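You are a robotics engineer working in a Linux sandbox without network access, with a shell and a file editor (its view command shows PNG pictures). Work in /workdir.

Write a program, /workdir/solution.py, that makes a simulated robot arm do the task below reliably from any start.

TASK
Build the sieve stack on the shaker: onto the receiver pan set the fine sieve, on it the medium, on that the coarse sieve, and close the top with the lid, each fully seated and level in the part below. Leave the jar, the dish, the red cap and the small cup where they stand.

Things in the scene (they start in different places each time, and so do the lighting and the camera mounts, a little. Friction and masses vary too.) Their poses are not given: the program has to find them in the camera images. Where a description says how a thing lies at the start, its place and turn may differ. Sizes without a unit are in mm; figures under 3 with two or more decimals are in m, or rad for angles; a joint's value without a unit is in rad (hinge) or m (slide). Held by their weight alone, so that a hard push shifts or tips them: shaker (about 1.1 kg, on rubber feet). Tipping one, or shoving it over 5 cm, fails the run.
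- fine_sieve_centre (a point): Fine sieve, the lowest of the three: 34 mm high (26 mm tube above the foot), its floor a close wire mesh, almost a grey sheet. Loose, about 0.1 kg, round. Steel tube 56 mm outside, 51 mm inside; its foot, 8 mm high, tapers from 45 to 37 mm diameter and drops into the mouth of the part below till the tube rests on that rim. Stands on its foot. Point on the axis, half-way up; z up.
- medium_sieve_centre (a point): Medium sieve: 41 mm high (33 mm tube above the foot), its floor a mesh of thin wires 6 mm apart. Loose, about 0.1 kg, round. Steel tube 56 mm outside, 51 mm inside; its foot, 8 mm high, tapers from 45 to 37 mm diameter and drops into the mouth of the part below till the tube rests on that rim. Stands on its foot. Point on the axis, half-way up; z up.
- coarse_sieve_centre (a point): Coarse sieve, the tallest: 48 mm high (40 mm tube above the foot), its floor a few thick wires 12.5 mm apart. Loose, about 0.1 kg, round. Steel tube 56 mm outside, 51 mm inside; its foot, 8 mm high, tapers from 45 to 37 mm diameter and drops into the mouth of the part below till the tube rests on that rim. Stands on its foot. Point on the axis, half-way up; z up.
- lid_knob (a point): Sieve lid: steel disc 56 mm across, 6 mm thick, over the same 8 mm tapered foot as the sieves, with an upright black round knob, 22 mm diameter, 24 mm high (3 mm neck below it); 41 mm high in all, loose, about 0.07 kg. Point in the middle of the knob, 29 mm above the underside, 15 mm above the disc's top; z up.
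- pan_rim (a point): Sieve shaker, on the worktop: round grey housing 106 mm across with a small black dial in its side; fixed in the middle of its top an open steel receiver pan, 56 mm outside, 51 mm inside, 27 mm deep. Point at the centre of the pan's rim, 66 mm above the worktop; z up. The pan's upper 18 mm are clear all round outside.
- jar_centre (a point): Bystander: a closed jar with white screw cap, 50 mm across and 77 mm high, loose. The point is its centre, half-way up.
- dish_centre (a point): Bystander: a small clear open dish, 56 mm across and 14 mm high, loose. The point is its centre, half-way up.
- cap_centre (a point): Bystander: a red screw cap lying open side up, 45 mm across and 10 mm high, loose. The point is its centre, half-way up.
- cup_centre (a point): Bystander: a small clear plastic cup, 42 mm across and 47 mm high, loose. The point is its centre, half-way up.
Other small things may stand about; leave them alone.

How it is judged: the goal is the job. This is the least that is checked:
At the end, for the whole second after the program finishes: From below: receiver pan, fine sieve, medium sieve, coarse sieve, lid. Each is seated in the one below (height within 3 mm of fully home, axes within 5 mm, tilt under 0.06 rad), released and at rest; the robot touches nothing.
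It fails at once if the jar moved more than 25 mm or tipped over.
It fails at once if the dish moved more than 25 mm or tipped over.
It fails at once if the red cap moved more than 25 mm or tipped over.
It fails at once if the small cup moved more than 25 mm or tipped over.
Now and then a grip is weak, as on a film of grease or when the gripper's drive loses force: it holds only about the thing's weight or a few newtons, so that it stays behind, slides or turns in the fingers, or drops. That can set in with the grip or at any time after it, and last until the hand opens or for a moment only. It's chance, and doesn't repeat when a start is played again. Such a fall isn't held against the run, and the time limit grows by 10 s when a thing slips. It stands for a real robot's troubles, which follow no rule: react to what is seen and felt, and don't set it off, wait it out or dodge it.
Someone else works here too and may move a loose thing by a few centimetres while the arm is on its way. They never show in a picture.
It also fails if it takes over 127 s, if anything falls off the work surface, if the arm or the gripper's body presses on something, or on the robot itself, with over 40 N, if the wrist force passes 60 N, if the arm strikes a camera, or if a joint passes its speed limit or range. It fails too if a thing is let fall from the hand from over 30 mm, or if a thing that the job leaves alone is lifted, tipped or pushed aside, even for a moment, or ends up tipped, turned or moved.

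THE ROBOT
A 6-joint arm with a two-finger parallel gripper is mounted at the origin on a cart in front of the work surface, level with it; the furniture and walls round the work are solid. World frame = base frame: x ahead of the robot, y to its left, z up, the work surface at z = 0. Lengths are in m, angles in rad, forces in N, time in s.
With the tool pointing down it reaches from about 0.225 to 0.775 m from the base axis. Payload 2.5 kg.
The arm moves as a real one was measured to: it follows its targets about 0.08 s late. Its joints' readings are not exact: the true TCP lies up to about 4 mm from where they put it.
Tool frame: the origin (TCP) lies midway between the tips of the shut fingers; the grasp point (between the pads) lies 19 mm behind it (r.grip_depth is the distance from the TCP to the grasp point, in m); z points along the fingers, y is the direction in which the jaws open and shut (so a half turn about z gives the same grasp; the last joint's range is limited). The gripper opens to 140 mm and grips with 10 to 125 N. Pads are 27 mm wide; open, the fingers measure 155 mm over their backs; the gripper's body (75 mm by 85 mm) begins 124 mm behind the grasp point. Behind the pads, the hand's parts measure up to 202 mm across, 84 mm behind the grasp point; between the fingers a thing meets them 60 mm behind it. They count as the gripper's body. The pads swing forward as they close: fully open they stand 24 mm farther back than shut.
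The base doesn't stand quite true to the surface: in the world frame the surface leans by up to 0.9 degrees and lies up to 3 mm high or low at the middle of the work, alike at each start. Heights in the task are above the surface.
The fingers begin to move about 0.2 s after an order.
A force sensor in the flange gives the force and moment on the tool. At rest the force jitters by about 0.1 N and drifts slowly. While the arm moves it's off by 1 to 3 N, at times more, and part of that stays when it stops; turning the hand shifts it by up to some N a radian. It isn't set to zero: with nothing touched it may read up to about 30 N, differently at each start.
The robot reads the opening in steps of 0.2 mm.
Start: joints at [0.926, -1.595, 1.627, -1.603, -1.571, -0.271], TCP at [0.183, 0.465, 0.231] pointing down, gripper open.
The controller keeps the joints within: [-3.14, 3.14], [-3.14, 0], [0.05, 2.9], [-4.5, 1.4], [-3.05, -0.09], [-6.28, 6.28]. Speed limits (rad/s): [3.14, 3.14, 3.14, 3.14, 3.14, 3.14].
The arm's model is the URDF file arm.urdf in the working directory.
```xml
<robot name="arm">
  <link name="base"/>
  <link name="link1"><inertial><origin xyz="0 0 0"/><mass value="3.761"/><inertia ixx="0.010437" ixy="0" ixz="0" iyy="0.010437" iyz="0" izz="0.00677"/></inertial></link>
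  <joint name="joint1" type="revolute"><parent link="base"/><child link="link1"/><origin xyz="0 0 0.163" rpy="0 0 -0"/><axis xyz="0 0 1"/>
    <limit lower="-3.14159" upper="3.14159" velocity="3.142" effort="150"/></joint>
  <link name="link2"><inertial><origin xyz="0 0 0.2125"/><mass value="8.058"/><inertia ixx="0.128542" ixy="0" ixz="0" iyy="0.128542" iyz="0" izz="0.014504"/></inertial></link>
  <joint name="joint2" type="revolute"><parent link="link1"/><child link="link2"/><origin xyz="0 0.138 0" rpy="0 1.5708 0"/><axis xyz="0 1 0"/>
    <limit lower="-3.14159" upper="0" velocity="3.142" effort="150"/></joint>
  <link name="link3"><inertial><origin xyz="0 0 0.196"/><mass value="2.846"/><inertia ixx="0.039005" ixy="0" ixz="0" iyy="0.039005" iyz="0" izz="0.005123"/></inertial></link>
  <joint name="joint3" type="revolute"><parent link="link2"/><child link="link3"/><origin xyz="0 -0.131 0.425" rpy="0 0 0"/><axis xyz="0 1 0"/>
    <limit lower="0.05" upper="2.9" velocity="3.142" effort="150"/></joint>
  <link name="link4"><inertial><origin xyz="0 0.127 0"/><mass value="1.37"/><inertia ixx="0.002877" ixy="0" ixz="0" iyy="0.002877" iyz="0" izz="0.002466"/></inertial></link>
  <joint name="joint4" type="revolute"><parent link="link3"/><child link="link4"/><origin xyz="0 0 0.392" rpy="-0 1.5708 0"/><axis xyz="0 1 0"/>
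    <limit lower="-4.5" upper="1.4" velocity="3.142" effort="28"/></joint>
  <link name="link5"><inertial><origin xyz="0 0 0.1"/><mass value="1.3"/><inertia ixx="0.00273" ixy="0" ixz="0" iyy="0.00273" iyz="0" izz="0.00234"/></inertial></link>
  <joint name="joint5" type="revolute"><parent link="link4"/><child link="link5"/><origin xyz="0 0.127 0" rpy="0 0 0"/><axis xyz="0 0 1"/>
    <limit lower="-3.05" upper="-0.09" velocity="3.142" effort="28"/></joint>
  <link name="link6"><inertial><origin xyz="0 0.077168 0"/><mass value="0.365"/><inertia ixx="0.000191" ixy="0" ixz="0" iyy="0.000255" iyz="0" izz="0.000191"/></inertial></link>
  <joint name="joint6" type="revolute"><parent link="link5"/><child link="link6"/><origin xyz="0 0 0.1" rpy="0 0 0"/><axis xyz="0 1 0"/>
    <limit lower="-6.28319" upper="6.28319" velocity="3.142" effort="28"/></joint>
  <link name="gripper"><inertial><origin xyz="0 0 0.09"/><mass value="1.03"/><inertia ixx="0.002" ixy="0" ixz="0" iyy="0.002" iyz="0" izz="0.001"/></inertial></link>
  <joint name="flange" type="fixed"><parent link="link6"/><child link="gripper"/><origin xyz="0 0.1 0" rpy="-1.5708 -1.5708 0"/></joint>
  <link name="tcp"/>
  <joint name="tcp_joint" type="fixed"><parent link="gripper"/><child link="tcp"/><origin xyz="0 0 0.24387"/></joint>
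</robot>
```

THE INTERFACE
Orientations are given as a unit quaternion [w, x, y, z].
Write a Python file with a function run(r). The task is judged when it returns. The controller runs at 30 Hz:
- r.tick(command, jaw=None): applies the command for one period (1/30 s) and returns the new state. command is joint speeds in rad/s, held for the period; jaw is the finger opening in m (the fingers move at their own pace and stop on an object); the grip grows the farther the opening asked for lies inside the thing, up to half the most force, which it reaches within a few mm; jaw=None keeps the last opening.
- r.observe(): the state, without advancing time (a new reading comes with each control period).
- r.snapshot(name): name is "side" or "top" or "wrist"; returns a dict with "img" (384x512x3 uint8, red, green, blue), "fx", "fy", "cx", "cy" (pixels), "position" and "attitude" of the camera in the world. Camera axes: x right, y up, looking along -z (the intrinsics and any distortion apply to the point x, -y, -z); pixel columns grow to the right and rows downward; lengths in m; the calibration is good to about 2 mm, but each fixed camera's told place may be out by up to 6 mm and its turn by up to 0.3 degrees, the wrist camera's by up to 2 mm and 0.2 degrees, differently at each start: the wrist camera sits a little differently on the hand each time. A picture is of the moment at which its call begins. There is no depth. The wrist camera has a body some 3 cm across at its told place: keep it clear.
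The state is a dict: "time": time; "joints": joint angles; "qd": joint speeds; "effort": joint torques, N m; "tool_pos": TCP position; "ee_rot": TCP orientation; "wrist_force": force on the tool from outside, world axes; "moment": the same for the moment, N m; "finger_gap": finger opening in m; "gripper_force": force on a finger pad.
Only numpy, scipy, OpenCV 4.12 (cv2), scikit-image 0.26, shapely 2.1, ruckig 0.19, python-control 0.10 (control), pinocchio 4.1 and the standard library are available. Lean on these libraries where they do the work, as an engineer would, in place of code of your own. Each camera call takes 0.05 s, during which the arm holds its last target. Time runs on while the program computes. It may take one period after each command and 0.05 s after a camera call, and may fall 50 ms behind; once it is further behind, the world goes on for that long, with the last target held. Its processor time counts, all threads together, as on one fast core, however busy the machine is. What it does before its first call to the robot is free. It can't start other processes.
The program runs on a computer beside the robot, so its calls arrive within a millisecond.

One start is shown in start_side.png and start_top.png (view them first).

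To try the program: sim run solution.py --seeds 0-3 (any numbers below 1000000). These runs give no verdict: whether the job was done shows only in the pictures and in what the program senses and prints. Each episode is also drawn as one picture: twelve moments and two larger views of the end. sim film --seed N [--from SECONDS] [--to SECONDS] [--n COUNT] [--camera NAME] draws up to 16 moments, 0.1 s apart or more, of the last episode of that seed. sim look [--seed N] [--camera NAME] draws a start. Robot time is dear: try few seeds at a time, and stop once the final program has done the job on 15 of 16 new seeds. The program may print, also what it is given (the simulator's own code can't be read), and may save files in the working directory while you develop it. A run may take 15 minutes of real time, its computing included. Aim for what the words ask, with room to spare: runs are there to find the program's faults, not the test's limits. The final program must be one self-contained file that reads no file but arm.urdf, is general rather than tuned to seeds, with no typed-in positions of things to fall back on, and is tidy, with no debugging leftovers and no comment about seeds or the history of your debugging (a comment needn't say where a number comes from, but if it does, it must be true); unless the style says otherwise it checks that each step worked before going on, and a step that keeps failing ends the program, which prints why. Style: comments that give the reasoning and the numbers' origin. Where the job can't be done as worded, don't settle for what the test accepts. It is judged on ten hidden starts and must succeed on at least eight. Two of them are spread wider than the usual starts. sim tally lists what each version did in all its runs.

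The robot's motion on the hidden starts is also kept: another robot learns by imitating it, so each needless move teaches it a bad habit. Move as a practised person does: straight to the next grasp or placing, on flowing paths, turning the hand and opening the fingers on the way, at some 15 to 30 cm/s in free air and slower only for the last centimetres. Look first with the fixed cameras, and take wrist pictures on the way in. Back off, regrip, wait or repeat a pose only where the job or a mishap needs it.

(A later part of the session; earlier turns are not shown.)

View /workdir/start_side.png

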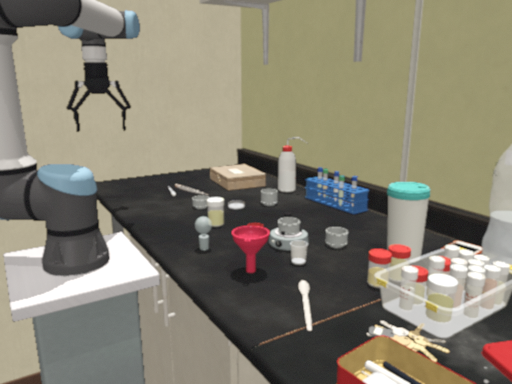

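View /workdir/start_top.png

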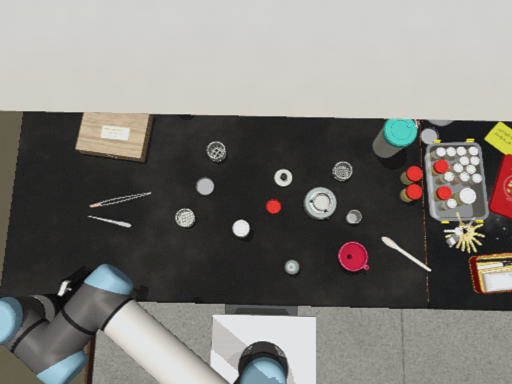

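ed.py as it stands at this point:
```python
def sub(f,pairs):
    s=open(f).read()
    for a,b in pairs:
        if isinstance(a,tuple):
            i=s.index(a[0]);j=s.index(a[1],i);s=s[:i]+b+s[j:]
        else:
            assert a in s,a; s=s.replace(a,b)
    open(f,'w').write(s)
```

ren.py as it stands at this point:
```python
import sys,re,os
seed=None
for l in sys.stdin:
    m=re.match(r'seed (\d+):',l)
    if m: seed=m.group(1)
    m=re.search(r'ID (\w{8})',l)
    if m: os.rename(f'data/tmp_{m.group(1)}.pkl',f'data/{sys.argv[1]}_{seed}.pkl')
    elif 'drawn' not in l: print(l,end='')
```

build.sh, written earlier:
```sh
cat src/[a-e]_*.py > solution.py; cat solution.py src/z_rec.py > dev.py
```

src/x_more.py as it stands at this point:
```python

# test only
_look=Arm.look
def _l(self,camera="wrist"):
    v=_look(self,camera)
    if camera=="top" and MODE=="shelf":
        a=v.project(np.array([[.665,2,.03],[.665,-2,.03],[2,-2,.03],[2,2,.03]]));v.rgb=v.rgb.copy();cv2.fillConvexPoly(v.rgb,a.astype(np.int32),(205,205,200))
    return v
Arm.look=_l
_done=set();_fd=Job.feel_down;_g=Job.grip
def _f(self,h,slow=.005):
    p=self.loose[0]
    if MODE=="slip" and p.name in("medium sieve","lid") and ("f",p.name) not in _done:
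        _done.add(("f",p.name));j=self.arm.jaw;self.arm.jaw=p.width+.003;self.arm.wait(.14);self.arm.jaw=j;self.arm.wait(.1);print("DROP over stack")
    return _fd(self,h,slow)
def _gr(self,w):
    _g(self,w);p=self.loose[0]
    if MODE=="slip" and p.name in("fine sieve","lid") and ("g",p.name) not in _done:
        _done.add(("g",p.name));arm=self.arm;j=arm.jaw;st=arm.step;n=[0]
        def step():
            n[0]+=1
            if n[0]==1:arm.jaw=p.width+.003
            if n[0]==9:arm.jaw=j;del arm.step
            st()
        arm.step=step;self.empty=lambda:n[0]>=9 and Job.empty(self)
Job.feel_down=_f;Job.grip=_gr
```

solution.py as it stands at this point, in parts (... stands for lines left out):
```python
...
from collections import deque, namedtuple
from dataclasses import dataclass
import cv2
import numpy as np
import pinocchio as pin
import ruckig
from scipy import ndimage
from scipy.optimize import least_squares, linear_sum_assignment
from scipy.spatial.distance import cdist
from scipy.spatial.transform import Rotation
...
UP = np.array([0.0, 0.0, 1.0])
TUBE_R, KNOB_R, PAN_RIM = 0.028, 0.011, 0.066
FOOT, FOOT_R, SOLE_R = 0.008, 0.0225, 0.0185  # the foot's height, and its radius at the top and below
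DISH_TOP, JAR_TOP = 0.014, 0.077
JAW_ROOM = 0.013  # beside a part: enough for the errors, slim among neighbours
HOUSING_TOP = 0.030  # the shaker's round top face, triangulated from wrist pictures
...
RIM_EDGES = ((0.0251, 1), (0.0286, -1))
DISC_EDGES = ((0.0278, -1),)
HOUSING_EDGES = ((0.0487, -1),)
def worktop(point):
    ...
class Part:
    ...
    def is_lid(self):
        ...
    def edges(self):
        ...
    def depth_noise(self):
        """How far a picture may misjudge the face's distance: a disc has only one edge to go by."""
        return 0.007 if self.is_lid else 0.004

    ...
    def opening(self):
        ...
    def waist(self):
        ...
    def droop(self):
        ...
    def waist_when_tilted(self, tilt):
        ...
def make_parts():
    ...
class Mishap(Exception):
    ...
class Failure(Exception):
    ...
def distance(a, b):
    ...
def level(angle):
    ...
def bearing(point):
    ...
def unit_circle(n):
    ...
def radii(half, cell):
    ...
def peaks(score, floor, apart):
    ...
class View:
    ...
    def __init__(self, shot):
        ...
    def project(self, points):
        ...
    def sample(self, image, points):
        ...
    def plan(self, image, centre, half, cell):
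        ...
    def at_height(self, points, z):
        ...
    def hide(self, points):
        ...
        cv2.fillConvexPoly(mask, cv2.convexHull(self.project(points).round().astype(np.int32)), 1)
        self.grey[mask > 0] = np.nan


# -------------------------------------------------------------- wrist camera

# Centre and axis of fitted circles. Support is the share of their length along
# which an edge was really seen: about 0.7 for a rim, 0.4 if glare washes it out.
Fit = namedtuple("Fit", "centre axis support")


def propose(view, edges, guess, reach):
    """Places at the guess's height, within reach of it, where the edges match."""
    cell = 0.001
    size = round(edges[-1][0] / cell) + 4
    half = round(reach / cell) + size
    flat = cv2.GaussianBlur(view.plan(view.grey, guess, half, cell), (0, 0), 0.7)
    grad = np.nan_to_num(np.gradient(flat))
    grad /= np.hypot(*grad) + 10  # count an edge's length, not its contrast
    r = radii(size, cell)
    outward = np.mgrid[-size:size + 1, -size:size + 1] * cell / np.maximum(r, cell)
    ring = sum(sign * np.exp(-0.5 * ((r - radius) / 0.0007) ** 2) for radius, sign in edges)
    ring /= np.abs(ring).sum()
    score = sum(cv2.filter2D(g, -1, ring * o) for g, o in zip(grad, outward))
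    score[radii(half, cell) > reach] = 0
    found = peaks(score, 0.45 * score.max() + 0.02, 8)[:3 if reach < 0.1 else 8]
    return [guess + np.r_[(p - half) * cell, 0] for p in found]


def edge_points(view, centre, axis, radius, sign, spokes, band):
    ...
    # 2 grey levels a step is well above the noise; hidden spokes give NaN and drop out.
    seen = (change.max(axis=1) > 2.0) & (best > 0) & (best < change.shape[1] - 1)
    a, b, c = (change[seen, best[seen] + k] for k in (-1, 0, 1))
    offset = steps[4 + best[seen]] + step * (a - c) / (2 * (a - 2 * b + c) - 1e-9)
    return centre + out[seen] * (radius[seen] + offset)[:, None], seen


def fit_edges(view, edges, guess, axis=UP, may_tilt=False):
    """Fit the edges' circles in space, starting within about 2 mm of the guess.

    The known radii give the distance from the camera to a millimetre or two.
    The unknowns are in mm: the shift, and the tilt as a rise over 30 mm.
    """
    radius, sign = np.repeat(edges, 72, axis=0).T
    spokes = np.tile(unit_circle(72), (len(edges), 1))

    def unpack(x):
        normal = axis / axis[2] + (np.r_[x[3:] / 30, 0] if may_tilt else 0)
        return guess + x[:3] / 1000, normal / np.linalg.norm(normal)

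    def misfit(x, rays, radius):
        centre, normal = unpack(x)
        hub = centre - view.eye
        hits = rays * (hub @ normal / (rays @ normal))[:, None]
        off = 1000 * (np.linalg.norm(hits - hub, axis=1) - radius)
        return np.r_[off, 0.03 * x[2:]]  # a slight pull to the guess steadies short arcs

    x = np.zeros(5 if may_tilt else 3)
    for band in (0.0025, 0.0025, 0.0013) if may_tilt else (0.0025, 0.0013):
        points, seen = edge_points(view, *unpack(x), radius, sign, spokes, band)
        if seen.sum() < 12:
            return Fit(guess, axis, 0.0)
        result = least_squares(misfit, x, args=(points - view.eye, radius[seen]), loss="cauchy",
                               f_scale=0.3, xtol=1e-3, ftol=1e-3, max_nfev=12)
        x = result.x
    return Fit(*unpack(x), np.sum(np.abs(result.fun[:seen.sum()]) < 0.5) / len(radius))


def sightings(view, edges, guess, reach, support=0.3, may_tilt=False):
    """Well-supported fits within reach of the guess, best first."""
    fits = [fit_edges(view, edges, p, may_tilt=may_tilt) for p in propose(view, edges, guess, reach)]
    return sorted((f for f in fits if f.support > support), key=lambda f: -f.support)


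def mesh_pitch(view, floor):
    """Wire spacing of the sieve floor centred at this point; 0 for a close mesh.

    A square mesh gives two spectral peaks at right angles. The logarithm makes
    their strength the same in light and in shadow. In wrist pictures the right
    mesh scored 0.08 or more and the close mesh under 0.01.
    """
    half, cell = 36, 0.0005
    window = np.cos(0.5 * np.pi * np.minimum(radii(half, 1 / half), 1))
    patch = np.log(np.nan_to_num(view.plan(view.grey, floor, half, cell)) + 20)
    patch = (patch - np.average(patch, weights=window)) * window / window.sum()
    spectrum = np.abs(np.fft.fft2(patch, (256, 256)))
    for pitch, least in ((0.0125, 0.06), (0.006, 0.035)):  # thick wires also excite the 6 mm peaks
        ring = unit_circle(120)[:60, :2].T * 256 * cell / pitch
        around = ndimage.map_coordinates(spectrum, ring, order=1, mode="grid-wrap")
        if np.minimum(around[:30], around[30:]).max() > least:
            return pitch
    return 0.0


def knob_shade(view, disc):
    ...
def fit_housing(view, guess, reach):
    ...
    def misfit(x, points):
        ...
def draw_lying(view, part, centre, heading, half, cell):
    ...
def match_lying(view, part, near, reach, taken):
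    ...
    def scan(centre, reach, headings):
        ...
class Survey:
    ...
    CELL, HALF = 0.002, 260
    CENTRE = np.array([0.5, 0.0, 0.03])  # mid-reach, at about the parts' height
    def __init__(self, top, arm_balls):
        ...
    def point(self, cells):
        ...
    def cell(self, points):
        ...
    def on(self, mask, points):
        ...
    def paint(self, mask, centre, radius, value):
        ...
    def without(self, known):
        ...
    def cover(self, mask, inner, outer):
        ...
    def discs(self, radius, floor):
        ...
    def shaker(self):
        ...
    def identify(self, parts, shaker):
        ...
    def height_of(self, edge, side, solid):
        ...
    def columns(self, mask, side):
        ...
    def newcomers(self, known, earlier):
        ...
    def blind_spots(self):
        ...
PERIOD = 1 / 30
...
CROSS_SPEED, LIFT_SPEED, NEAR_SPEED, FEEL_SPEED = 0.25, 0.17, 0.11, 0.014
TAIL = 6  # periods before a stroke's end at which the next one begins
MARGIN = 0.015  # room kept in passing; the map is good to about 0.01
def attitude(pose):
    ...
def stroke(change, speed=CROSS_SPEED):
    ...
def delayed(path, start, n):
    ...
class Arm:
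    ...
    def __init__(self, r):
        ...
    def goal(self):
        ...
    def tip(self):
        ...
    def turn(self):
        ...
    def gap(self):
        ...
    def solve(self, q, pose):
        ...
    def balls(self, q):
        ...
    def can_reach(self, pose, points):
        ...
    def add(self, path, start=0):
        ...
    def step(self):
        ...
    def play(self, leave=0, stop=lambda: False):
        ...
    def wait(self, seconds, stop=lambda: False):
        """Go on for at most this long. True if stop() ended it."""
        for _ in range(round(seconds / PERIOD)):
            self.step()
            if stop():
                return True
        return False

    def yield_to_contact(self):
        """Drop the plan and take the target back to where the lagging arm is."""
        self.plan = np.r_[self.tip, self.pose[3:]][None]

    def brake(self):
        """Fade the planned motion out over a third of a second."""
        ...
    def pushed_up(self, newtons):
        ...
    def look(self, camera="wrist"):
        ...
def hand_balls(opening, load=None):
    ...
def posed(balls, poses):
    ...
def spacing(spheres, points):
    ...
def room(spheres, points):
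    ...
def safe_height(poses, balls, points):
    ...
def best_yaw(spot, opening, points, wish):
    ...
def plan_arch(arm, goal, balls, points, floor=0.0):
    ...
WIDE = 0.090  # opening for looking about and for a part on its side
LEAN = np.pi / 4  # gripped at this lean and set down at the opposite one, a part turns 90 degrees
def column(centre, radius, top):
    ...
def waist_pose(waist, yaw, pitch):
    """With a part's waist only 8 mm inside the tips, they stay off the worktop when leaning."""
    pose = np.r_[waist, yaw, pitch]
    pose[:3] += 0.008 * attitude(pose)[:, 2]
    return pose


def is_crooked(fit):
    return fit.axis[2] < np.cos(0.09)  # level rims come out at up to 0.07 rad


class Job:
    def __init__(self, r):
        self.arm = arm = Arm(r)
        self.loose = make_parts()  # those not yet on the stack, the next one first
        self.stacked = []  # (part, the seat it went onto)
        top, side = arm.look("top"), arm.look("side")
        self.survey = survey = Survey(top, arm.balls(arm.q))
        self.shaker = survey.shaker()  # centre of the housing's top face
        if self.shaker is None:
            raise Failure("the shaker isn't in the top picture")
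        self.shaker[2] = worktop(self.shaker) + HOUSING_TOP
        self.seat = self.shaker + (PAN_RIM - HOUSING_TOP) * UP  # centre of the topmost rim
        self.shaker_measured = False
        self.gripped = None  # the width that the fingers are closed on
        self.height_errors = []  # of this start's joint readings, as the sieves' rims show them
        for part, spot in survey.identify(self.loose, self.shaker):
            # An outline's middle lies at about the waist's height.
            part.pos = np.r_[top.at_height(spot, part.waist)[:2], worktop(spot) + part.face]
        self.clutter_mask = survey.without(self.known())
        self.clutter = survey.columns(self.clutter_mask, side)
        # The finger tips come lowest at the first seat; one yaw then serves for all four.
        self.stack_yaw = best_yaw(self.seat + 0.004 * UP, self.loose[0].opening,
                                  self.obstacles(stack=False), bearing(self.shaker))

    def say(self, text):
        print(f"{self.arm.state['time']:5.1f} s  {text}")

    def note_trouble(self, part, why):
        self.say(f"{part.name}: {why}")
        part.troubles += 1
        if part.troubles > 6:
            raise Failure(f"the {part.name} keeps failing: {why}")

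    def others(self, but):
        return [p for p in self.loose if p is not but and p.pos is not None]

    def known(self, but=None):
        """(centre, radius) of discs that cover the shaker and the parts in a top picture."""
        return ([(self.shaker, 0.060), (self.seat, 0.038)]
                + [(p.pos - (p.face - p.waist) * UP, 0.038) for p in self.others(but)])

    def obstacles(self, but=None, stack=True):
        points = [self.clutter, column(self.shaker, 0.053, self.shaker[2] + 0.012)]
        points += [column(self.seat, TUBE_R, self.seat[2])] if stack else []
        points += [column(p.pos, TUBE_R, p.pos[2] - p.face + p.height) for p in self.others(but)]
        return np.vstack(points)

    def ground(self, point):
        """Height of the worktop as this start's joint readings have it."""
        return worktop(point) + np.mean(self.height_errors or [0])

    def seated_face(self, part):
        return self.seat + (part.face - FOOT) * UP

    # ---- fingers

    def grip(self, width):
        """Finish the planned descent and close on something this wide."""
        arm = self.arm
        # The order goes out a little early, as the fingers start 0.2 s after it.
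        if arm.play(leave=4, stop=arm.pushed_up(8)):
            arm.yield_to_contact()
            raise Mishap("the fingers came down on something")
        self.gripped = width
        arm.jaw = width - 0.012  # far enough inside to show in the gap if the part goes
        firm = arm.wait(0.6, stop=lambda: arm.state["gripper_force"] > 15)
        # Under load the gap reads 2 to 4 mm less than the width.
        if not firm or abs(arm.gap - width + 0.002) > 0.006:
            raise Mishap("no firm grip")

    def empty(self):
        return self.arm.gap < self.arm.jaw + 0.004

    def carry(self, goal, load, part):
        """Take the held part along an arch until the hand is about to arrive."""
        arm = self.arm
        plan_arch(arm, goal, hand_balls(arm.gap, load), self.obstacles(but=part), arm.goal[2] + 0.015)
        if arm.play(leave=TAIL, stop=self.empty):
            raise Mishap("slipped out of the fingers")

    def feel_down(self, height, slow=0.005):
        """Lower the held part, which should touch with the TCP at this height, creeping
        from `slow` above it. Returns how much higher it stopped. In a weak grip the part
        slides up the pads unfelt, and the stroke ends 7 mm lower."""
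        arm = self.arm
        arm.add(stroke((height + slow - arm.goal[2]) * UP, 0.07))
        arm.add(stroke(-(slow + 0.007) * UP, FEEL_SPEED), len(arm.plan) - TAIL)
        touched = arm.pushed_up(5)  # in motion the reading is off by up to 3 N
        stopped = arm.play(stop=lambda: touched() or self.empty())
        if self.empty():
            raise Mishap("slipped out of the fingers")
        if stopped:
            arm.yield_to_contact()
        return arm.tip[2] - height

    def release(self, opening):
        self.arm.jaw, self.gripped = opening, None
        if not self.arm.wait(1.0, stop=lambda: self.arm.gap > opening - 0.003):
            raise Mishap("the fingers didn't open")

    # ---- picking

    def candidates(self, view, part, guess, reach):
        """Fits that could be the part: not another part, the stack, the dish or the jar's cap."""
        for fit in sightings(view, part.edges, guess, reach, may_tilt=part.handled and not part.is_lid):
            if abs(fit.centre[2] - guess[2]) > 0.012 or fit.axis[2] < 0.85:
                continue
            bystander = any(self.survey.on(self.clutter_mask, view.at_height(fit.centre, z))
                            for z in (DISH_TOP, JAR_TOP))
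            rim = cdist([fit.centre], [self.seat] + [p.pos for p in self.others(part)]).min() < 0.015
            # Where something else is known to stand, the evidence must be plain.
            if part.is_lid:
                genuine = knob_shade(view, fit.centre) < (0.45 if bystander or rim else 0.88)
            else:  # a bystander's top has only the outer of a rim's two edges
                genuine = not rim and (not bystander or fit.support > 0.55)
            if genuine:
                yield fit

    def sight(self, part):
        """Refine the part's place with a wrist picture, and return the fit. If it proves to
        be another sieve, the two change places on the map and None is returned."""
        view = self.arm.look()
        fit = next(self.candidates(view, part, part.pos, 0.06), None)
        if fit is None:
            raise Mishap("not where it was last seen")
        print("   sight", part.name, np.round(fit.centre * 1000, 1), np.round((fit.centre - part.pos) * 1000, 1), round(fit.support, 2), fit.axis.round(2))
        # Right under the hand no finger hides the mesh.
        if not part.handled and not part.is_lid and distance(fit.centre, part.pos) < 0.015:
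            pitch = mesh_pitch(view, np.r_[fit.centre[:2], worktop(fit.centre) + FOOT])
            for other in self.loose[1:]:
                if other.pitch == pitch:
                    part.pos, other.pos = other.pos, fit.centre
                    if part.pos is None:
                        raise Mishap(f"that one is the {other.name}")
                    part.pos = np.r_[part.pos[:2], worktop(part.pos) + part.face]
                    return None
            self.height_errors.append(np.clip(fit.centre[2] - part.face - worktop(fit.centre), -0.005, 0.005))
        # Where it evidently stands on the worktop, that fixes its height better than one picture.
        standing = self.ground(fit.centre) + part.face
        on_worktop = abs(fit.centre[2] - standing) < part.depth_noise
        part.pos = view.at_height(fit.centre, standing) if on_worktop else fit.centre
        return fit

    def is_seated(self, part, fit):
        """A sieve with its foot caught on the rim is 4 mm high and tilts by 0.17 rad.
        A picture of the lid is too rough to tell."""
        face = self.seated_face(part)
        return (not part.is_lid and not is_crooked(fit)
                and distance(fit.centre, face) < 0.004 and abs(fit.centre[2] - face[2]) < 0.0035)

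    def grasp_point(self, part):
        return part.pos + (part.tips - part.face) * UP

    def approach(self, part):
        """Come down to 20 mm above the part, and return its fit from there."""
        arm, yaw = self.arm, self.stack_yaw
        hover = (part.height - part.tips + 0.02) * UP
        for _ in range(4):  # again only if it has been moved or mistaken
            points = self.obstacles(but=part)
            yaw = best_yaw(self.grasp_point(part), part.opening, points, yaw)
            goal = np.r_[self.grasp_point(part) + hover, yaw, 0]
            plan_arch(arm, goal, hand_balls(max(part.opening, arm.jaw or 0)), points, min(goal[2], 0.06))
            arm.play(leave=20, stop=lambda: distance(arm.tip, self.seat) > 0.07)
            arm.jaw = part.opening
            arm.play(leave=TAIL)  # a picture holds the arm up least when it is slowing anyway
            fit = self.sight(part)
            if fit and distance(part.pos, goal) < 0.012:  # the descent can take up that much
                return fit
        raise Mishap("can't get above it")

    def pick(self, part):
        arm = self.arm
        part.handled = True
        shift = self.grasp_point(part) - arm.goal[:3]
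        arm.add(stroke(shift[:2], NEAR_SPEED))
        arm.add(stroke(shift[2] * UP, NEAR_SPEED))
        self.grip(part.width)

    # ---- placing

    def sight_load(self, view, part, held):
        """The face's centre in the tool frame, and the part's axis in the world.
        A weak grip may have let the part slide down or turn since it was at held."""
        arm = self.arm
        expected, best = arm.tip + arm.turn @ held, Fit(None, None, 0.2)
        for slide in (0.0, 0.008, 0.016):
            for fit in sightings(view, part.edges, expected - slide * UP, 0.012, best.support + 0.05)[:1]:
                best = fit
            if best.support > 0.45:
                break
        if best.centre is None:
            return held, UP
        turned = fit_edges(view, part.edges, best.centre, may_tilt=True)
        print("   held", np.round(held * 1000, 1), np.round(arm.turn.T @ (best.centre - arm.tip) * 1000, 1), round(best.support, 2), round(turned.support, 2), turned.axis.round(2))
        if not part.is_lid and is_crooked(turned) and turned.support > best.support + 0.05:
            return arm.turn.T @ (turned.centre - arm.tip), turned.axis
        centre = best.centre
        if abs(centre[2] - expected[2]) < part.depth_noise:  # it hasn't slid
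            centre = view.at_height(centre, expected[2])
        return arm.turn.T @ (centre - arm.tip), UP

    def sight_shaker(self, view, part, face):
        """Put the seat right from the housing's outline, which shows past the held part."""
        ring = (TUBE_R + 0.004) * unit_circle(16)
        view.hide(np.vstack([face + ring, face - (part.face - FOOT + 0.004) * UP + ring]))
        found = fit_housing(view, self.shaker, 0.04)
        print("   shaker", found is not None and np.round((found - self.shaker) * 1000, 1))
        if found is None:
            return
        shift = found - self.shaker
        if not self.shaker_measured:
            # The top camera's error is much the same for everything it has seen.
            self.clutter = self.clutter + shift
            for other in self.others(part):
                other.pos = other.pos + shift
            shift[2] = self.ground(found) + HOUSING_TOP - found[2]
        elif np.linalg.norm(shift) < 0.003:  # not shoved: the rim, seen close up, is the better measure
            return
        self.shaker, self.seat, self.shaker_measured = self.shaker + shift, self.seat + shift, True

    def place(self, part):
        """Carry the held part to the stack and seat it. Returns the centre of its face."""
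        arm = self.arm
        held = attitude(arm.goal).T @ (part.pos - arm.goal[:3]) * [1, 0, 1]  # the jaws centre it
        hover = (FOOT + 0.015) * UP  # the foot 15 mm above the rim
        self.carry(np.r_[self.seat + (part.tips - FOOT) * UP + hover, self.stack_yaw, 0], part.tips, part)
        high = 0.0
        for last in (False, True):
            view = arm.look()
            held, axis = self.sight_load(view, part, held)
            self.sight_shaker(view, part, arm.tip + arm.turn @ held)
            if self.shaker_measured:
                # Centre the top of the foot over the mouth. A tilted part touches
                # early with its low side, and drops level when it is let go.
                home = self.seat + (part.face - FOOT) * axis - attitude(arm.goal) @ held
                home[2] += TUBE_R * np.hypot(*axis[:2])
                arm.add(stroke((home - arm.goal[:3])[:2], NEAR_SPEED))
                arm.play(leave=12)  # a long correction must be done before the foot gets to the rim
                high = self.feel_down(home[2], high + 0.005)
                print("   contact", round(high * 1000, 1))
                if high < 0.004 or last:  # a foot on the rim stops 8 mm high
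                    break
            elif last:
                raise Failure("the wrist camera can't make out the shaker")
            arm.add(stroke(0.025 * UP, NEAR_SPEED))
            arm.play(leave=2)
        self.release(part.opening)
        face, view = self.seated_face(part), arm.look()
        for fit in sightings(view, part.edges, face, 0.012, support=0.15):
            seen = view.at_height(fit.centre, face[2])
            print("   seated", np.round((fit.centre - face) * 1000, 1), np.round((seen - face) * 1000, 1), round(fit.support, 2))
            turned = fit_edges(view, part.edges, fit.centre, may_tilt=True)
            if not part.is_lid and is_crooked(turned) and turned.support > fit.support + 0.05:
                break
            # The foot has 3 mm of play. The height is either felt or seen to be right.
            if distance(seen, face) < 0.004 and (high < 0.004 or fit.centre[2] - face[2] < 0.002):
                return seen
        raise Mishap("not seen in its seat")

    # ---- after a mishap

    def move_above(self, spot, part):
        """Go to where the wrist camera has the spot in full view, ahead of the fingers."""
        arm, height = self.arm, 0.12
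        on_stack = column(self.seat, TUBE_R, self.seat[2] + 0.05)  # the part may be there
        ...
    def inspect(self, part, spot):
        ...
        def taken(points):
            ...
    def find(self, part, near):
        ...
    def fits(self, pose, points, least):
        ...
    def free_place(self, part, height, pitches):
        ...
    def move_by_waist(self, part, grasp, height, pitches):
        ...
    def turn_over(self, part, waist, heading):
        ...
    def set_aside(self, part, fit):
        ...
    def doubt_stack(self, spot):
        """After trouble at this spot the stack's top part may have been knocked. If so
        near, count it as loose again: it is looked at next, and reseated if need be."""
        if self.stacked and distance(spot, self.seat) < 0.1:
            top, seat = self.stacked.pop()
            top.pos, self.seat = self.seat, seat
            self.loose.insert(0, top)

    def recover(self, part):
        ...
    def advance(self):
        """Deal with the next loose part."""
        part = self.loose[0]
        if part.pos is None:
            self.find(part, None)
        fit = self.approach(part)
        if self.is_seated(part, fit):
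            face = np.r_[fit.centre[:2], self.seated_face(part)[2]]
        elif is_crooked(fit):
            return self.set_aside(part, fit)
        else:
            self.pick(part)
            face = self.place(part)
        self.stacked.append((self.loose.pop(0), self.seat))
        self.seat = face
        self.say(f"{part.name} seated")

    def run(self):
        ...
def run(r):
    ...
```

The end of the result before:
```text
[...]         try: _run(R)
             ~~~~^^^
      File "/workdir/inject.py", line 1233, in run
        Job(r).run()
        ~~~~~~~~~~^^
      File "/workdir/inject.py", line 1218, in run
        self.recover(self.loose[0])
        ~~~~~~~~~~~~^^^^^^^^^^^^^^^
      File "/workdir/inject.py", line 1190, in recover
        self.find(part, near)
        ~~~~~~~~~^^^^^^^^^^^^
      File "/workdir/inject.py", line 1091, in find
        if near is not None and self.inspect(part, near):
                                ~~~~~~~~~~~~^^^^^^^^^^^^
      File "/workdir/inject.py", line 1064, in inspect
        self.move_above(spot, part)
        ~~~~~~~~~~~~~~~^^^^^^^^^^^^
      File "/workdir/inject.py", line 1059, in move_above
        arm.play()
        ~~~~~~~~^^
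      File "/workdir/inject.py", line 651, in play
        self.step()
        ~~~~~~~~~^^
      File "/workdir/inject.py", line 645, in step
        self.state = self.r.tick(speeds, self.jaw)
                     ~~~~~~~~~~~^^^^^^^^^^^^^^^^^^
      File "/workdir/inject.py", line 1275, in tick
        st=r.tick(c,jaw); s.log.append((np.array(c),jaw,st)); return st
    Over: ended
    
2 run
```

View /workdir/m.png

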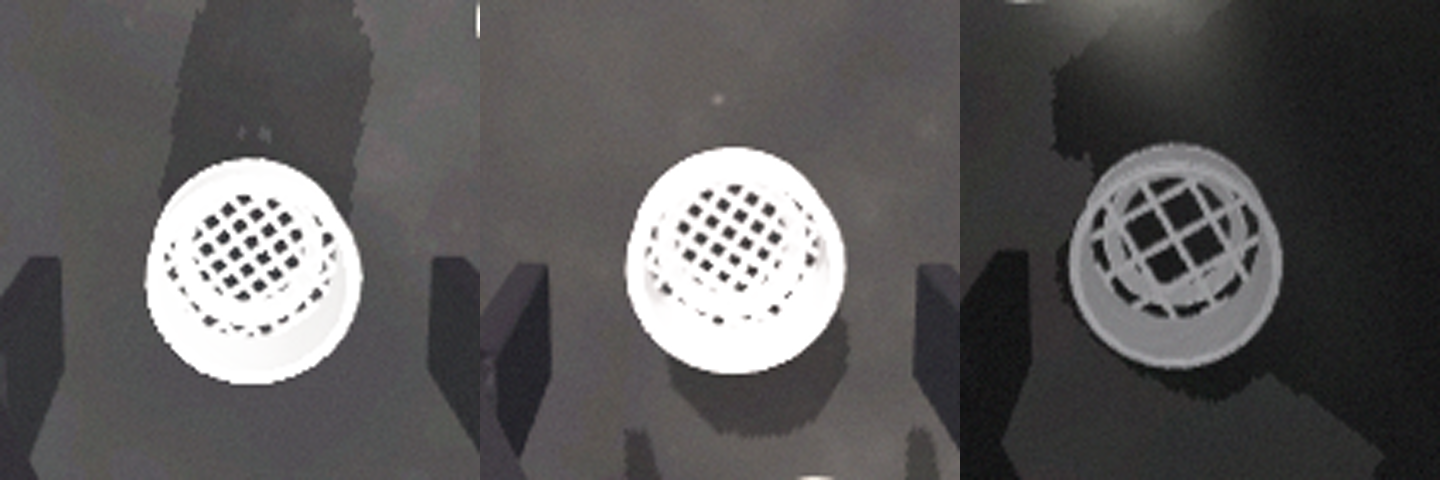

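```bash
cd /workdir; python - <<'E'
from ed import sub
sub('src/e_job.py',[('''        stopped = arm.play(stop=lambda: touched() or self.empty())
        if self.empty():
            raise Mishap("slipped out of the fingers")
        if stopped:
            arm.yield_to_contact()
''','''        if self.empty() or arm.play(stop=lambda: touched() or self.empty()):
            arm.stop_short()  # empty fingers too, which have closed over the fallen part
        if self.empty():
            raise Mishap("slipped out of the fingers")
'''),("yield_to_contact","stop_short"),
("arm.play(leave=12)  # a long","arm.play(leave=12, stop=self.empty)  # a long")])
sub('src/d_arm.py',[("yield_to_contact","stop_short")])
sub('src/b_vision.py',[("reach, support=0.3,","reach, support=0.2,"),("about 0.7 for a rim, 0.4 if glare washes it out.","about 0.7 for a rim, 0.3 if glare washes it out.")])
E
sh build.sh; (cat solution.py; echo "MODE='slip'"; cat src/x_more.py src/z_rec.py) | sed 's/p.name in("medium sieve","lid")/p.name in("fine sieve","lid")/; s/p.name in("fine sieve","lid") and ("g"/p.name in() and ("g"/; s/self.arm.wait(.14);self.arm.jaw=j;self.arm.wait(.1);print("DROP over stack")/self.arm.wait(.1);self.arm.jaw=j;print("DROP over stack");self.empty=lambda:Job.empty(self)/' > inject.py; sim run inject.py --seeds 22,106,151 | python ren.py r | grep -v -e '   held' -e '   shaker' -e '   seated' -e printed -e '^     *[~^F]' | cut -c1-220
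```

```text
seed 22: ran (36.2 s, 0.28 s of it while the program computed)
  peaks (forces smoothed over 0.04 s; joint_speed as a share of its limit): {'wrist_N': 39.95, 'joint_speed': 0.27}
       sight fine sieve [551.2 319.9  25.4] [-2.5  4.1 -1.9] 0.58 [0. 0. 1.]
    DROP over stack
       contact 21.0
      5.6 s  fine sieve: slipped out of the fingers
       inspect [0.57  0.112 0.108] [(array([0.569, 0.116, 0.087]), array([0.02, 0.12, 0.99]), np.float64(0.64))]
       sight fine sieve [570.1 115.9  90.3] [ 0.9 -0.1  3.2] 0.58 [-0.05  0.02  1.  ]
       contact 5.2
       contact 5.3
     10.6 s  fine sieve: not seen in its seat
       inspect [0.568 0.112 0.069] [(array([0.467, 0.143, 0.073]), array([-0.22,  0.11,  0.97]), np.float64(0.39)), (array([0.567, 0.111, 0.087]), array([-0.07, -0.03,  1.  ]), np.float64(0.62))]
       sight fine sieve [568.7 111.   91.1] [1.2 0.  3.8] 0.67 [-0.07 -0.02  1.  ]
       contact 5.6
       contact 1.7
     16.2 s  fine sieve seated
       sight medium sieve [452.9 142.1  34.3] [ 0.3 -2.8 -1.5] 0.76 [0. 0. 1.]
       contact 0.7
     20.6 s  medium sieve seated
       sight coarse sieve [ 658.9 -214.3   46.8] [ 2.4  1.6 -0.4] 0.76 [0. 0. 1.]
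       contact 0.6
     26.7 s  coarse sieve seated
       sight lid [ 559.  -124.6   10.7] [ 3.4 -0.6 -1.2] 0.99 [0. 0. 1.]
    DROP over stack
       contact 19.1
       contact -2.1
     34.1 s  lid seated
seed 106: ran (46.82 s, 0.85 s of it while the program computed)
  peaks (forces smoothed over 0.04 s; joint_speed as a share of its limit): {'wrist_N': 33.32, 'joint_speed': 0.49}
       sight fine sieve [435.3 279.9  27.3] [ 0.1  4.3 -0. ] 0.66 [0. 0. 1.]
    DROP over stack
       contact 19.2
       contact -0.1
      7.0 s  fine sieve seated
       sight medium sieve [ 562.9 -118.    39.4] [0.2 0.  0.5] 0.73 [0. 0. 1.]
       contact -6.4
     13.7 s  medium sieve seated
       sight coarse sieve [587.   96.7  43.6] [ 1.  -0.  -0.1] 0.76 [0. 0. 1.]
       contact 0.6
     18.6 s  coarse sieve seated
       sight lid [459.1  61.2   9.9] [0.8 0.2 0.2] 1.0 [0. 0. 1.]
    DROP over stack
       contact 19.1
     23.6 s  lid: slipped out of the fingers
       inspect [0.579 0.266 0.214] []
       lying [(0.7, array([0.546, 0.326, 0.019]), 300), (0.63, array([0.608, 0.2  , 0.019]), 95), (0.55, array([0.524, 0.215, 0.019]), 220), (0.65, array([0.531, 0.317, 0.019]), 315)]
       inspect [0.561 0.328 0.03 ] [(array([0.505, 0.393, 0.014]), array([0., 0., 1.]), np.float64(0.44)), (array([0.491, 0.393, 0.002]), array([0., 0., 1.]), np.float64(0.38)), (array([0.505, 0.392, 0.025]), array([0., 
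       lying [(0.61, array([0.483, 0.392, 0.018]), 10), (0.57, array([0.543, 0.328, 0.018]), 295), (0.56, array([0.452, 0.224, 0.018]), 295)]
       inspect [0.487 0.381 0.03 ] [(array([0.503, 0.394, 0.013]), array([0., 0., 1.]), np.float64(0.42)), (array([0.494, 0.393, 0.   ]), array([0., 0., 1.]), np.float64(0.38)), (array([0.498, 0.387, 0.003]), array([0., 
     32.6 s  coarse sieve: not where it was last seen
       inspect [0.577 0.266 0.185] [(array([0.511, 0.375, 0.081]), array([0.33, 0.06, 0.94]), np.float64(0.4)), (array([0.573, 0.267, 0.16 ]), array([ 0.26, -0.03,  0.96]), np.float64(0.28))]
       sight medium sieve [592.8 266.7 118.3] [13.8  1.4 -0.6] 0.21 [-0.04 -0.01  1.  ]
       sight medium sieve [596.  267.7 118. ] [ 3.1  1.  -0.3] 0.28 [-0.1   0.27  0.96]
     35.1 s  medium sieve: stands crooked
     36.8 s  medium sieve: no firm grip
       sight medium sieve [600.1 271.9 128.7] [ 4.1  4.2 10.7] 0.33 [-0.01 -0.32  0.95]
     37.7 s  medium sieve: stands crooked
     39.6 s  medium sieve: no firm grip
       sight medium sieve [599.5 274.  135.6] [-0.6  2.1  6.9] 0.26 [-0.16  0.05  0.99]
     40.8 s  medium sieve: stands crooked
     42.8 s  medium sieve: no firm grip
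       sight medium sieve [577.6 301.8 147.4] [-21.9  27.8  11.7] 0.3 [-0.09  0.19  0.98]
       sight medium sieve [596.1 287.1 152.3] [ 18.6 -14.7   4.9] 0.3 [-0.01 -0.35  0.94]
       sight medium sieve [574.2 305.8 150.8] [-21.9  18.7  -1.5] 0.3 [0.   0.03 1.  ]
     45.5 s  medium sieve: not where it was last seen
    Stopped: the medium sieve keeps failing: not where it was last seen
seed 151: ran (34.73 s, 0.38 s of it while the program computed)
  peaks (forces smoothed over 0.04 s; joint_speed as a share of its limit): {'wrist_N': 28.69, 'joint_speed': 0.35}
       sight fine sieve [ 640.6 -115.2   32.9] [2.2 1.9 0.8] 0.69 [0. 0. 1.]
    DROP over stack
       contact 18.3
      6.8 s  fine sieve: slipped out of the fingers
       inspect [0.695 0.132 0.108] [(array([0.694, 0.136, 0.091]), array([-0.12, -0.  ,  0.99]), np.float64(0.5))]
       sight fine sieve [695.1 136.6  92.2] [0.8 0.2 1.3] 0.58 [-0.07 -0.01  1.  ]
       contact 4.2
       contact 4.4
     12.1 s  fine sieve seated
       sight medium sieve [528.9 218.1  34.8] [ 1.2 -0.3 -0.4] 0.83 [0. 0. 1.]
       contact 0.1
     17.2 s  medium sieve seated
       sight coarse sieve [ 599.  -217.4   47.2] [-0.2  3.2  0.2] 0.85 [0. 0. 1.]
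       contact -0.8
     23.5 s  coarse sieve seated
       sight lid [530.2  -7.1  11.6] [-0.1 -0.1  1. ] 1.0 [0. 0. 1.]
    DROP over stack
       contact 19.2
     28.4 s  lid: slipped out of the fingers
       inspect [0.695 0.133 0.217] [(array([0.694, 0.132, 0.178]), array([0., 0., 1.]), np.float64(0.56)), (array([0.697, 0.138, 0.18 ]), array([0., 0., 1.]), np.float64(0.36))]
       sight lid [694.8 133.6 167.3] [  1.1   1.3 -10.4] 0.74 [0. 0. 1.]
       contact 0.1
     32.6 s  lid seated
3 run
```

```bash
cd /workdir; python - <<'E'
from ed import sub
sub('src/b_vision.py',[(("def sightings","def mesh_pitch"),'''def sightings(view, edges, guess, reach, support, may_tilt=False):
    """Fits with more than this support within reach of the guess, best first. A fit is
    level unless a tilt clearly explains more (level rims come out at up to 0.08 rad)."""
    fits = []
    for start in propose(view, edges, guess, reach):
        fit = fit_edges(view, edges, start)
        if may_tilt:
            turned = fit_edges(view, edges, fit.centre, may_tilt=True)
            if turned.axis[2] < np.cos(0.1) and turned.support > max(fit.support + 0.05, 0.35):
                fit = turned
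        fits.append(fit)
    return sorted((f for f in fits if f.support > support), key=lambda f: -f.support)


'''),
("def fit_edges(view, edges, guess, axis=UP, may_tilt=False):","def fit_edges(view, edges, guess, may_tilt=False):"),
("normal = axis / axis[2] + (np.r_[x[3:] / 30, 0] if may_tilt else 0)","normal = np.r_[x[3:] / 30, 1] if may_tilt else UP"),
("return Fit(guess, axis, 0.0)","return Fit(guess, UP, 0.0)"),
("[:3 if reach < 0.1 else 8]","[:2 if reach < 0.02 else 3 if reach < 0.1 else 8]")])
sub('src/e_job.py',[
(("def is_crooked","class Job"),'''def is_crooked(fit):
    return fit.axis[2] < 1


'''),
("        for fit in sightings(view, part.edges, guess, reach, may_tilt=part.handled and not part.is_lid):",
"        support = 0.3 if part.handled else 0.2  # more is asked where less is known\n        for fit in sightings(view, part.edges, guess, reach, support, part.handled and not part.is_lid):"),
("def feel_down(self, height, slow=0.005):","def feel_down(self, height):"),
(('"""Lower the held part','        arm = self.arm'),'''"""Lower the held part, which should touch with the TCP at this height.
        Returns how much higher it stopped. In a weak grip the part slides up the
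        pads unfelt, and the stroke ends 7 mm lower."""
'''),
("(height + slow - arm.goal[2])","(height + 0.005 - arm.goal[2])"),("-(slow + 0.007) * UP","-0.012 * UP"),
(("        # Where it evidently stands","    def grasp_point"),'''        # Where it evidently stands on the worktop or the stack, that fixes its height
        # better than one picture does.
        on_stack = distance(fit.centre, self.seat) < 0.01
        rest = self.seated_face(part)[2] if on_stack else self.ground(fit.centre) + part.face
        resting = abs(fit.centre[2] - rest) < part.depth_noise
        part.pos = view.at_height(fit.centre, rest) if resting else fit.centre
        return fit

    def is_seated(self, part, fit):
        """The foot has 3 mm of play. Caught on the rim instead, a part tilts by 0.17 rad
        or stands 8 mm high; the low lid is then also at least 4.6 mm off centre."""
        face = self.seated_face(part)
        return not is_crooked(fit) and distance(part.pos, face) < 0.004 and abs(part.pos[2] - face[2]) < 0.001

'''),
(("            for fit in sightings(view, part.edges, expected","    def sight_shaker"),'''            guess, better = expected - slide * UP, best.support + 0.05
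            best = (sightings(view, part.edges, guess, 0.012, better, not part.is_lid) + [best])[0]
            if best.support > 0.45:
                break
        centre = best.centre
        print("   held", np.round(held * 1000, 1), np.round(arm.turn.T @ (best.centre - arm.tip) * 1000, 1), round(best.support, 2), best.axis.round(2))
        if abs(centre[2] - expected[2]) < part.depth_noise and not is_crooked(best):  # it hasn't slid
            centre = view.at_height(centre, expected[2])
        return arm.turn.T @ (centre - arm.tip), best.axis

'''),
("        expected, best = arm.tip + arm.turn @ held, Fit(None, None, 0.2)\n","        expected = arm.tip + arm.turn @ held\n        best = Fit(expected, UP, 0.2)\n"),
(("        high = 0.0\n","    # ---- after a mishap"),'''        for last in (False, True):
            view = arm.look()
            held, axis = self.sight_load(view, part, held)
            self.sight_shaker(view, part, arm.tip + arm.turn @ held)
            if self.shaker_measured:
                break
            if last:
                raise Failure("the wrist camera can't make out the shaker")
            arm.add(stroke(0.04 * UP, NEAR_SPEED))  # more of it shows from higher up
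            arm.play()
        # Centre the top of the foot over the mouth. A tilted part touches early
        # with its low side, and drops level when it is let go.
        home = self.seat + (part.face - FOOT) * axis - attitude(arm.goal) @ held
        home[2] += TUBE_R * np.hypot(*axis[:2])
        arm.add(stroke((home - arm.goal[:3])[:2], NEAR_SPEED))
        arm.play(leave=12, stop=self.empty)  # a long correction must end before the foot gets to the rim
        # An early touch most likely means that the part has slid down the pads. It rests on
        # something, and lifting it would risk a drop: let go, and let the picture decide.
        high = self.feel_down(home[2])
        print("   contact", round(high * 1000, 1))
        felt_home = high < 0.004
        self.release(part.opening)
        face, view = self.seated_face(part), arm.look()
        for fit in sightings(view, part.edges, face, 0.012, 0.15, not part.is_lid)[:1]:
            print("   seated", np.round((fit.centre - face) * 1000, 1), np.round((view.at_height(fit.centre, face[2]) - face) * 1000, 1), round(fit.support, 2), fit.axis.round(2))
            if felt_home or abs(fit.centre[2] - face[2]) < part.depth_noise:
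                part.pos = view.at_height(fit.centre, face[2])
                if self.is_seated(part, fit):
                    return
        part.pos = None
        raise Mishap("not seen in its seat")

'''),
('''"""Carry the held part to the stack and seat it. Returns the centre of its face."""''','''"""Carry the held part to the stack, seat it, and check that it sits."""'''),
(("        if self.is_seated(part, fit):\n            face","        self.say(f\"{part.name} seated"),'''        if is_crooked(fit):
            return self.set_aside(part, fit)
        if not self.is_seated(part, fit):  # after a mishap it may be in place already
            self.pick(part)
            self.place(part)
        self.stacked.append((self.loose.pop(0), self.seat))
        self.seat = part.pos
'''),
("            top, seat = self.stacked.pop()\n            top.pos, self.seat = self.seat, seat\n","            top, self.seat = self.stacked.pop()\n"),
])
sub('src/a_head.py',[("return 0.007 if self.is_lid else 0.004","return 0.007 if self.is_lid else 0.005")])
E
sed -i 's/def _f(self,h,slow=.005)/def _f(self,h)/; s/_fd(self,h,slow)/_fd(self,h)/' src/x_more.py
sh build.sh; (cat solution.py; echo "MODE='slip'"; cat src/x_more.py src/z_rec.py) | sed 's/p.name in("medium sieve","lid")/p.name in("fine sieve","coarse sieve","lid")/; s/p.name in("fine sieve","lid") and ("g"/p.name in() and ("g"/; s/self.arm.wait(.14);self.arm.jaw=j;self.arm.wait(.1);print("DROP over stack")/self.arm.wait(.1 if p.pitch else .14);self.arm.jaw=j;print("DROP over stack")/' > inject.py; sim run inject.py --seeds 22,106,3 | python ren.py r | grep -v -e '   shaker' -e printed -e '^     *[~^F]' | cut -c1-220
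```

```text
seed 22: ran (22.37 s, 0.17 s of it while the program computed)
  peaks (forces smoothed over 0.04 s; joint_speed as a share of its limit): {'wrist_N': 40.07, 'joint_speed': 0.28}
       sight fine sieve [551.2 319.9  25.3] [-2.5  4.1 -1.9] 0.59 [0. 0. 1.]
       held [  0.   0. -22.] [  0.3   1.  -23.4] 0.65 [0. 0. 1.]
    DROP over stack
       contact 21.1
       seated [1.8 3.8 3. ] [0.9 3.6 0. ] 0.61 [0. 0. 1.]
      5.6 s  fine sieve seated
       sight medium sieve [452.9 142.1  34.2] [ 0.2 -2.7 -1.6] 0.79 [0. 0. 1.]
       held [  0.   0. -28.] [  0.1   0.9 -28.8] 0.71 [0. 0. 1.]
       contact 0.6
       seated [0.2 0.4 1.4] [-0.2  0.2  0. ] 0.72 [0. 0. 1.]
      9.8 s  medium sieve seated
       sight coarse sieve [ 658.8 -214.4   46.3] [ 2.2  1.5 -0.9] 0.76 [0. 0. 1.]
       held [  0.   0. -34.] [  0.2   0.8 -34.8] 0.7 [0. 0. 1.]
    DROP over stack
       contact 19.2
       seated [0.9 0.3 1.4] [0.4 0.1 0. ] 0.81 [0. 0. 1.]
     15.5 s  coarse sieve seated
       sight lid [ 559.  -124.5   10.9] [ 3.4 -0.6 -1. ] 0.93 [0. 0. 1.]
       held [0. 0. 7.] [-1.   1.4  8.9] 0.58 [0. 0. 1.]
    DROP over stack
       contact 19.2
       seated [-0.9 -0.3 -2.5] [-0.2 -0.1  0. ] 0.75 [0. 0. 1.]
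     20.3 s  lid seated
seed 106: ran (41.46 s, 2.16 s of it while the program computed)
  peaks (forces smoothed over 0.04 s; joint_speed as a share of its limit): {'wrist_N': 33.14, 'joint_speed': 0.49}
       sight fine sieve [435.3 279.9  27.2] [ 0.1  4.3 -0.1] 0.66 [0. 0. 1.]
       held [  0.   0. -22.] [  0.6   0.6 -23.2] 0.57 [0. 0. 1.]
    DROP over stack
       contact 19.3
       seated [-0.4 -0.4  2.1] [-1.  -0.7  0. ] 0.55 [0. 0. 1.]
      4.6 s  fine sieve seated
       sight medium sieve [ 563.1 -117.9   39.9] [0.2 0.  1. ] 0.74 [0. 0. 1.]
       held [  0.   0. -28.] [  0.    0.6 -29.4] 0.54 [0. 0. 1.]
       contact 0.7
       seated [-0.   0.2 -0.4] [0.1 0.3 0. ] 0.6 [0. 0. 1.]
     10.8 s  medium sieve seated
       sight coarse sieve [587.   96.7  43.7] [ 0.8 -0.1 -0. ] 0.76 [0. 0. 1.]
       held [  0.   0. -34.] [  0.2   0.5 -35.2] 0.57 [0. 0. 1.]
    DROP over stack
       contact 19.3
       seated [0.6 0.3 1.8] [ 0.1 -0.   0. ] 0.6 [0. 0. 1.]
     15.2 s  coarse sieve seated
       sight lid [459.1  61.2   9.7] [ 0.6  0.1 -0. ] 1.0 [0. 0. 1.]
       held [0. 0. 7.] [-0.9  0.8  8.8] 0.51 [0. 0. 1.]
    DROP over stack
       contact 19.2
       seated [-2.9 -3.5  0.4] [-3.  -3.6  0. ] 0.18 [0. 0. 1.]
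     20.1 s  lid: not seen in its seat
       inspect [0.579 0.266 0.191] [(array([0.485, 0.339, 0.018]), array([0., 0., 1.]), np.float64(0.47)), (array([0.484, 0.34 , 0.044]), array([0., 0., 1.]), np.float64(0.85))]
     22.0 s  coarse sieve: not where it was last seen
       inspect [0.576 0.264 0.187] [(array([0.492, 0.334, 0.063]), array([0.41, 0.12, 0.9 ]), np.float64(0.45))]
     23.9 s  medium sieve: not where it was last seen
       inspect [0.577 0.264 0.147] []
       lying [(0.62, array([0.688, 0.179, 0.022]), 55), (0.58, array([0.613, 0.195, 0.022]), 105), (0.47, array([0.682, 0.306, 0.022]), 25), (0.49, array([0.475, 0.234, 0.022]), 285)]
       inspect [0.368 0.47  0.03 ] []
       lying [(0.83, array([0.366, 0.472, 0.019]), 310)]
     27.2 s  medium sieve: lies on its side
       turn [ 0.362  0.476  0.013  2.269 -0.785] [-0.00240786  0.00834749] True
     30.4 s  medium sieve: no firm grip
       inspect [0.366 0.472 0.011] []
       lying [(0.8, array([0.365, 0.473, 0.019]), 285), (0.52, array([0.446, 0.377, 0.019]), 315)]
       inspect [0.366 0.47  0.03 ] []
       lying [(0.8, array([0.365, 0.479, 0.019]), 100), (0.47, array([0.431, 0.357, 0.019]), 85)]
       inspect [0.652 0.418 0.03 ] []
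       lying [(0.54, array([0.652, 0.433, 0.02 ]), 175), (0.52, array([0.661, 0.526, 0.02 ]), 180), (0.57, array([0.769, 0.415, 0.02 ]), 265)]
    Stopped: can't find the medium sieve in a position to pick it up
seed 3: ran (56.83 s, 3.23 s of it while the program computed)
  peaks (forces smoothed over 0.04 s; joint_speed as a share of its limit): {'wrist_N': 29.97, 'joint_speed': 0.44}; upsets: ['fine_sieve was moved 25 mm at 1.9 s']
       sight fine sieve [612.8 144.8  29. ] [-15.4  28.4  -0.5] 0.46 [0. 0. 1.]
       sight fine sieve [613.  144.7  29.3] [ 0.1 -0.1  0.1] 0.57 [0. 0. 1.]
       held [  0.   0. -22.] [-11.2   1.8  -5.7] 0.4 [-0.23  0.01  0.97]
    DROP over stack
      5.9 s  fine sieve: slipped out of the fingers
       inspect [ 0.663 -0.031  0.093] [(array([ 0.659, -0.032,  0.091]), array([0., 0., 1.]), np.float64(0.56))]
       sight fine sieve [659.7 -31.7  93.4] [ 1.2 -0.   2.1] 0.38 [0. 0. 1.]
      8.0 s  fine sieve seated
       sight medium sieve [542.1 198.2  35.2] [ 1.4 -1.5 -0.3] 0.53 [0. 0. 1.]
       held [  0.   0. -28.] [  0.1   0.6 -27.4] 0.46 [0. 0. 1.]
       contact 0.7
       seated [-0.2  0.2  0.3] [-0.3  0.1  0. ] 0.52 [0. 0. 1.]
     13.0 s  medium sieve seated
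       sight coarse sieve [507.7 -77.8  44.5] [-0.3  1.3 -0.8] 0.55 [0. 0. 1.]
       held [  0.   0. -34.] [ -0.    0.5 -33.4] 0.54 [0. 0. 1.]
    DROP over stack
       contact 19.1
       seated [ 0.1 -0.1  0.4] [-0.1 -0.1 -0. ] 0.57 [0. 0. 1.]
     17.4 s  coarse sieve seated
       sight lid [363.5 308.9   8.2] [ 0.9 -1.8  1.4] 0.94 [0. 0. 1.]
       held [0. 0. 7.] [-0.7  0.7 16.1] 0.46 [0. 0. 1.]
    DROP over stack
       contact 10.5
     23.7 s  lid: not seen in its seat
       inspect [ 0.659 -0.031  0.195] [(array([ 0.662, -0.027,  0.176]), array([0., 0., 1.]), np.float64(0.38))]
       lying [(0.67, array([ 0.571, -0.091,  0.023]), 185), (0.6, array([0.571, 0.029, 0.023]), 245), (0.54, array([0.653, 0.038, 0.023]), 280), (0.47, array([ 0.628, -0.033,  0.023]), 185)]
       inspect [0.64  0.158 0.03 ] []
       lying [(0.9, array([0.64 , 0.163, 0.02 ]), 265), (0.64, array([0.642, 0.061, 0.02 ]), 285), (0.58, array([0.744, 0.241, 0.02 ]), 210), (0.49, array([0.568, 0.058, 0.02 ]), 190)]
     26.6 s  lid: lies on its side
       turn [ 0.641  0.168  0.015  1.484 -0.785] [-0.02086786  0.12008766] True
       inspect [0.64  0.193 0.02 ] [(array([0.639, 0.184, 0.037]), array([0., 0., 1.]), np.float64(0.35))]
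       lying [(0.95, array([0.642, 0.194, 0.02 ]), 260), (0.6, array([0.714, 0.287, 0.02 ]), 260), (0.53, array([0.661, 0.304, 0.02 ]), 235), (0.53, array([0.54 , 0.275, 0.02 ]), 325)]
     32.6 s  lid: lies on its side
       turn [ 0.643  0.2    0.014  1.396 -0.785] [0.01144316 0.14995122] True
       inspect [0.643 0.2   0.014] [(array([0.645, 0.21 , 0.012]), array([0., 0., 1.]), np.float64(0.99))]
     42.8 s  coarse sieve: not where it was last seen
       inspect [ 0.658 -0.03   0.188] []
       lying [(0.62, array([ 0.57 , -0.09 ,  0.025]), 160), (0.62, array([0.57 , 0.033, 0.025]), 250), (0.57, array([0.645, 0.045, 0.025]), 280), (0.5, array([ 0.634, -0.035,  0.025]), 195)]
       inspect [0.657 0.057 0.03 ] []
       lying [(0.64, array([0.642, 0.072, 0.024]), 90), (0.61, array([0.762, 0.175, 0.024]), 255), (0.59, array([0.643, 0.046, 0.024]), 285), (0.52, array([ 0.687, -0.024,  0.024]), 25)]
       inspect [ 0.774 -0.042  0.03 ] []
       lying [(0.55, array([ 0.846, -0.044,  0.026]), 180), (0.55, array([ 0.687, -0.021,  0.026]), 10), (0.53, array([ 0.681, -0.056,  0.026]), 335)]
       inspect [0.654 0.414 0.03 ] []
       lying [(0.63, array([0.75 , 0.413, 0.02 ]), 265), (0.59, array([0.669, 0.422, 0.02 ]), 265), (0.5, array([0.567, 0.447, 0.02 ]), 290), (0.49, array([0.656, 0.471, 0.02 ]), 180)]
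    Stopped: can't find the coarse sieve in a position to pick it up
3 run
```

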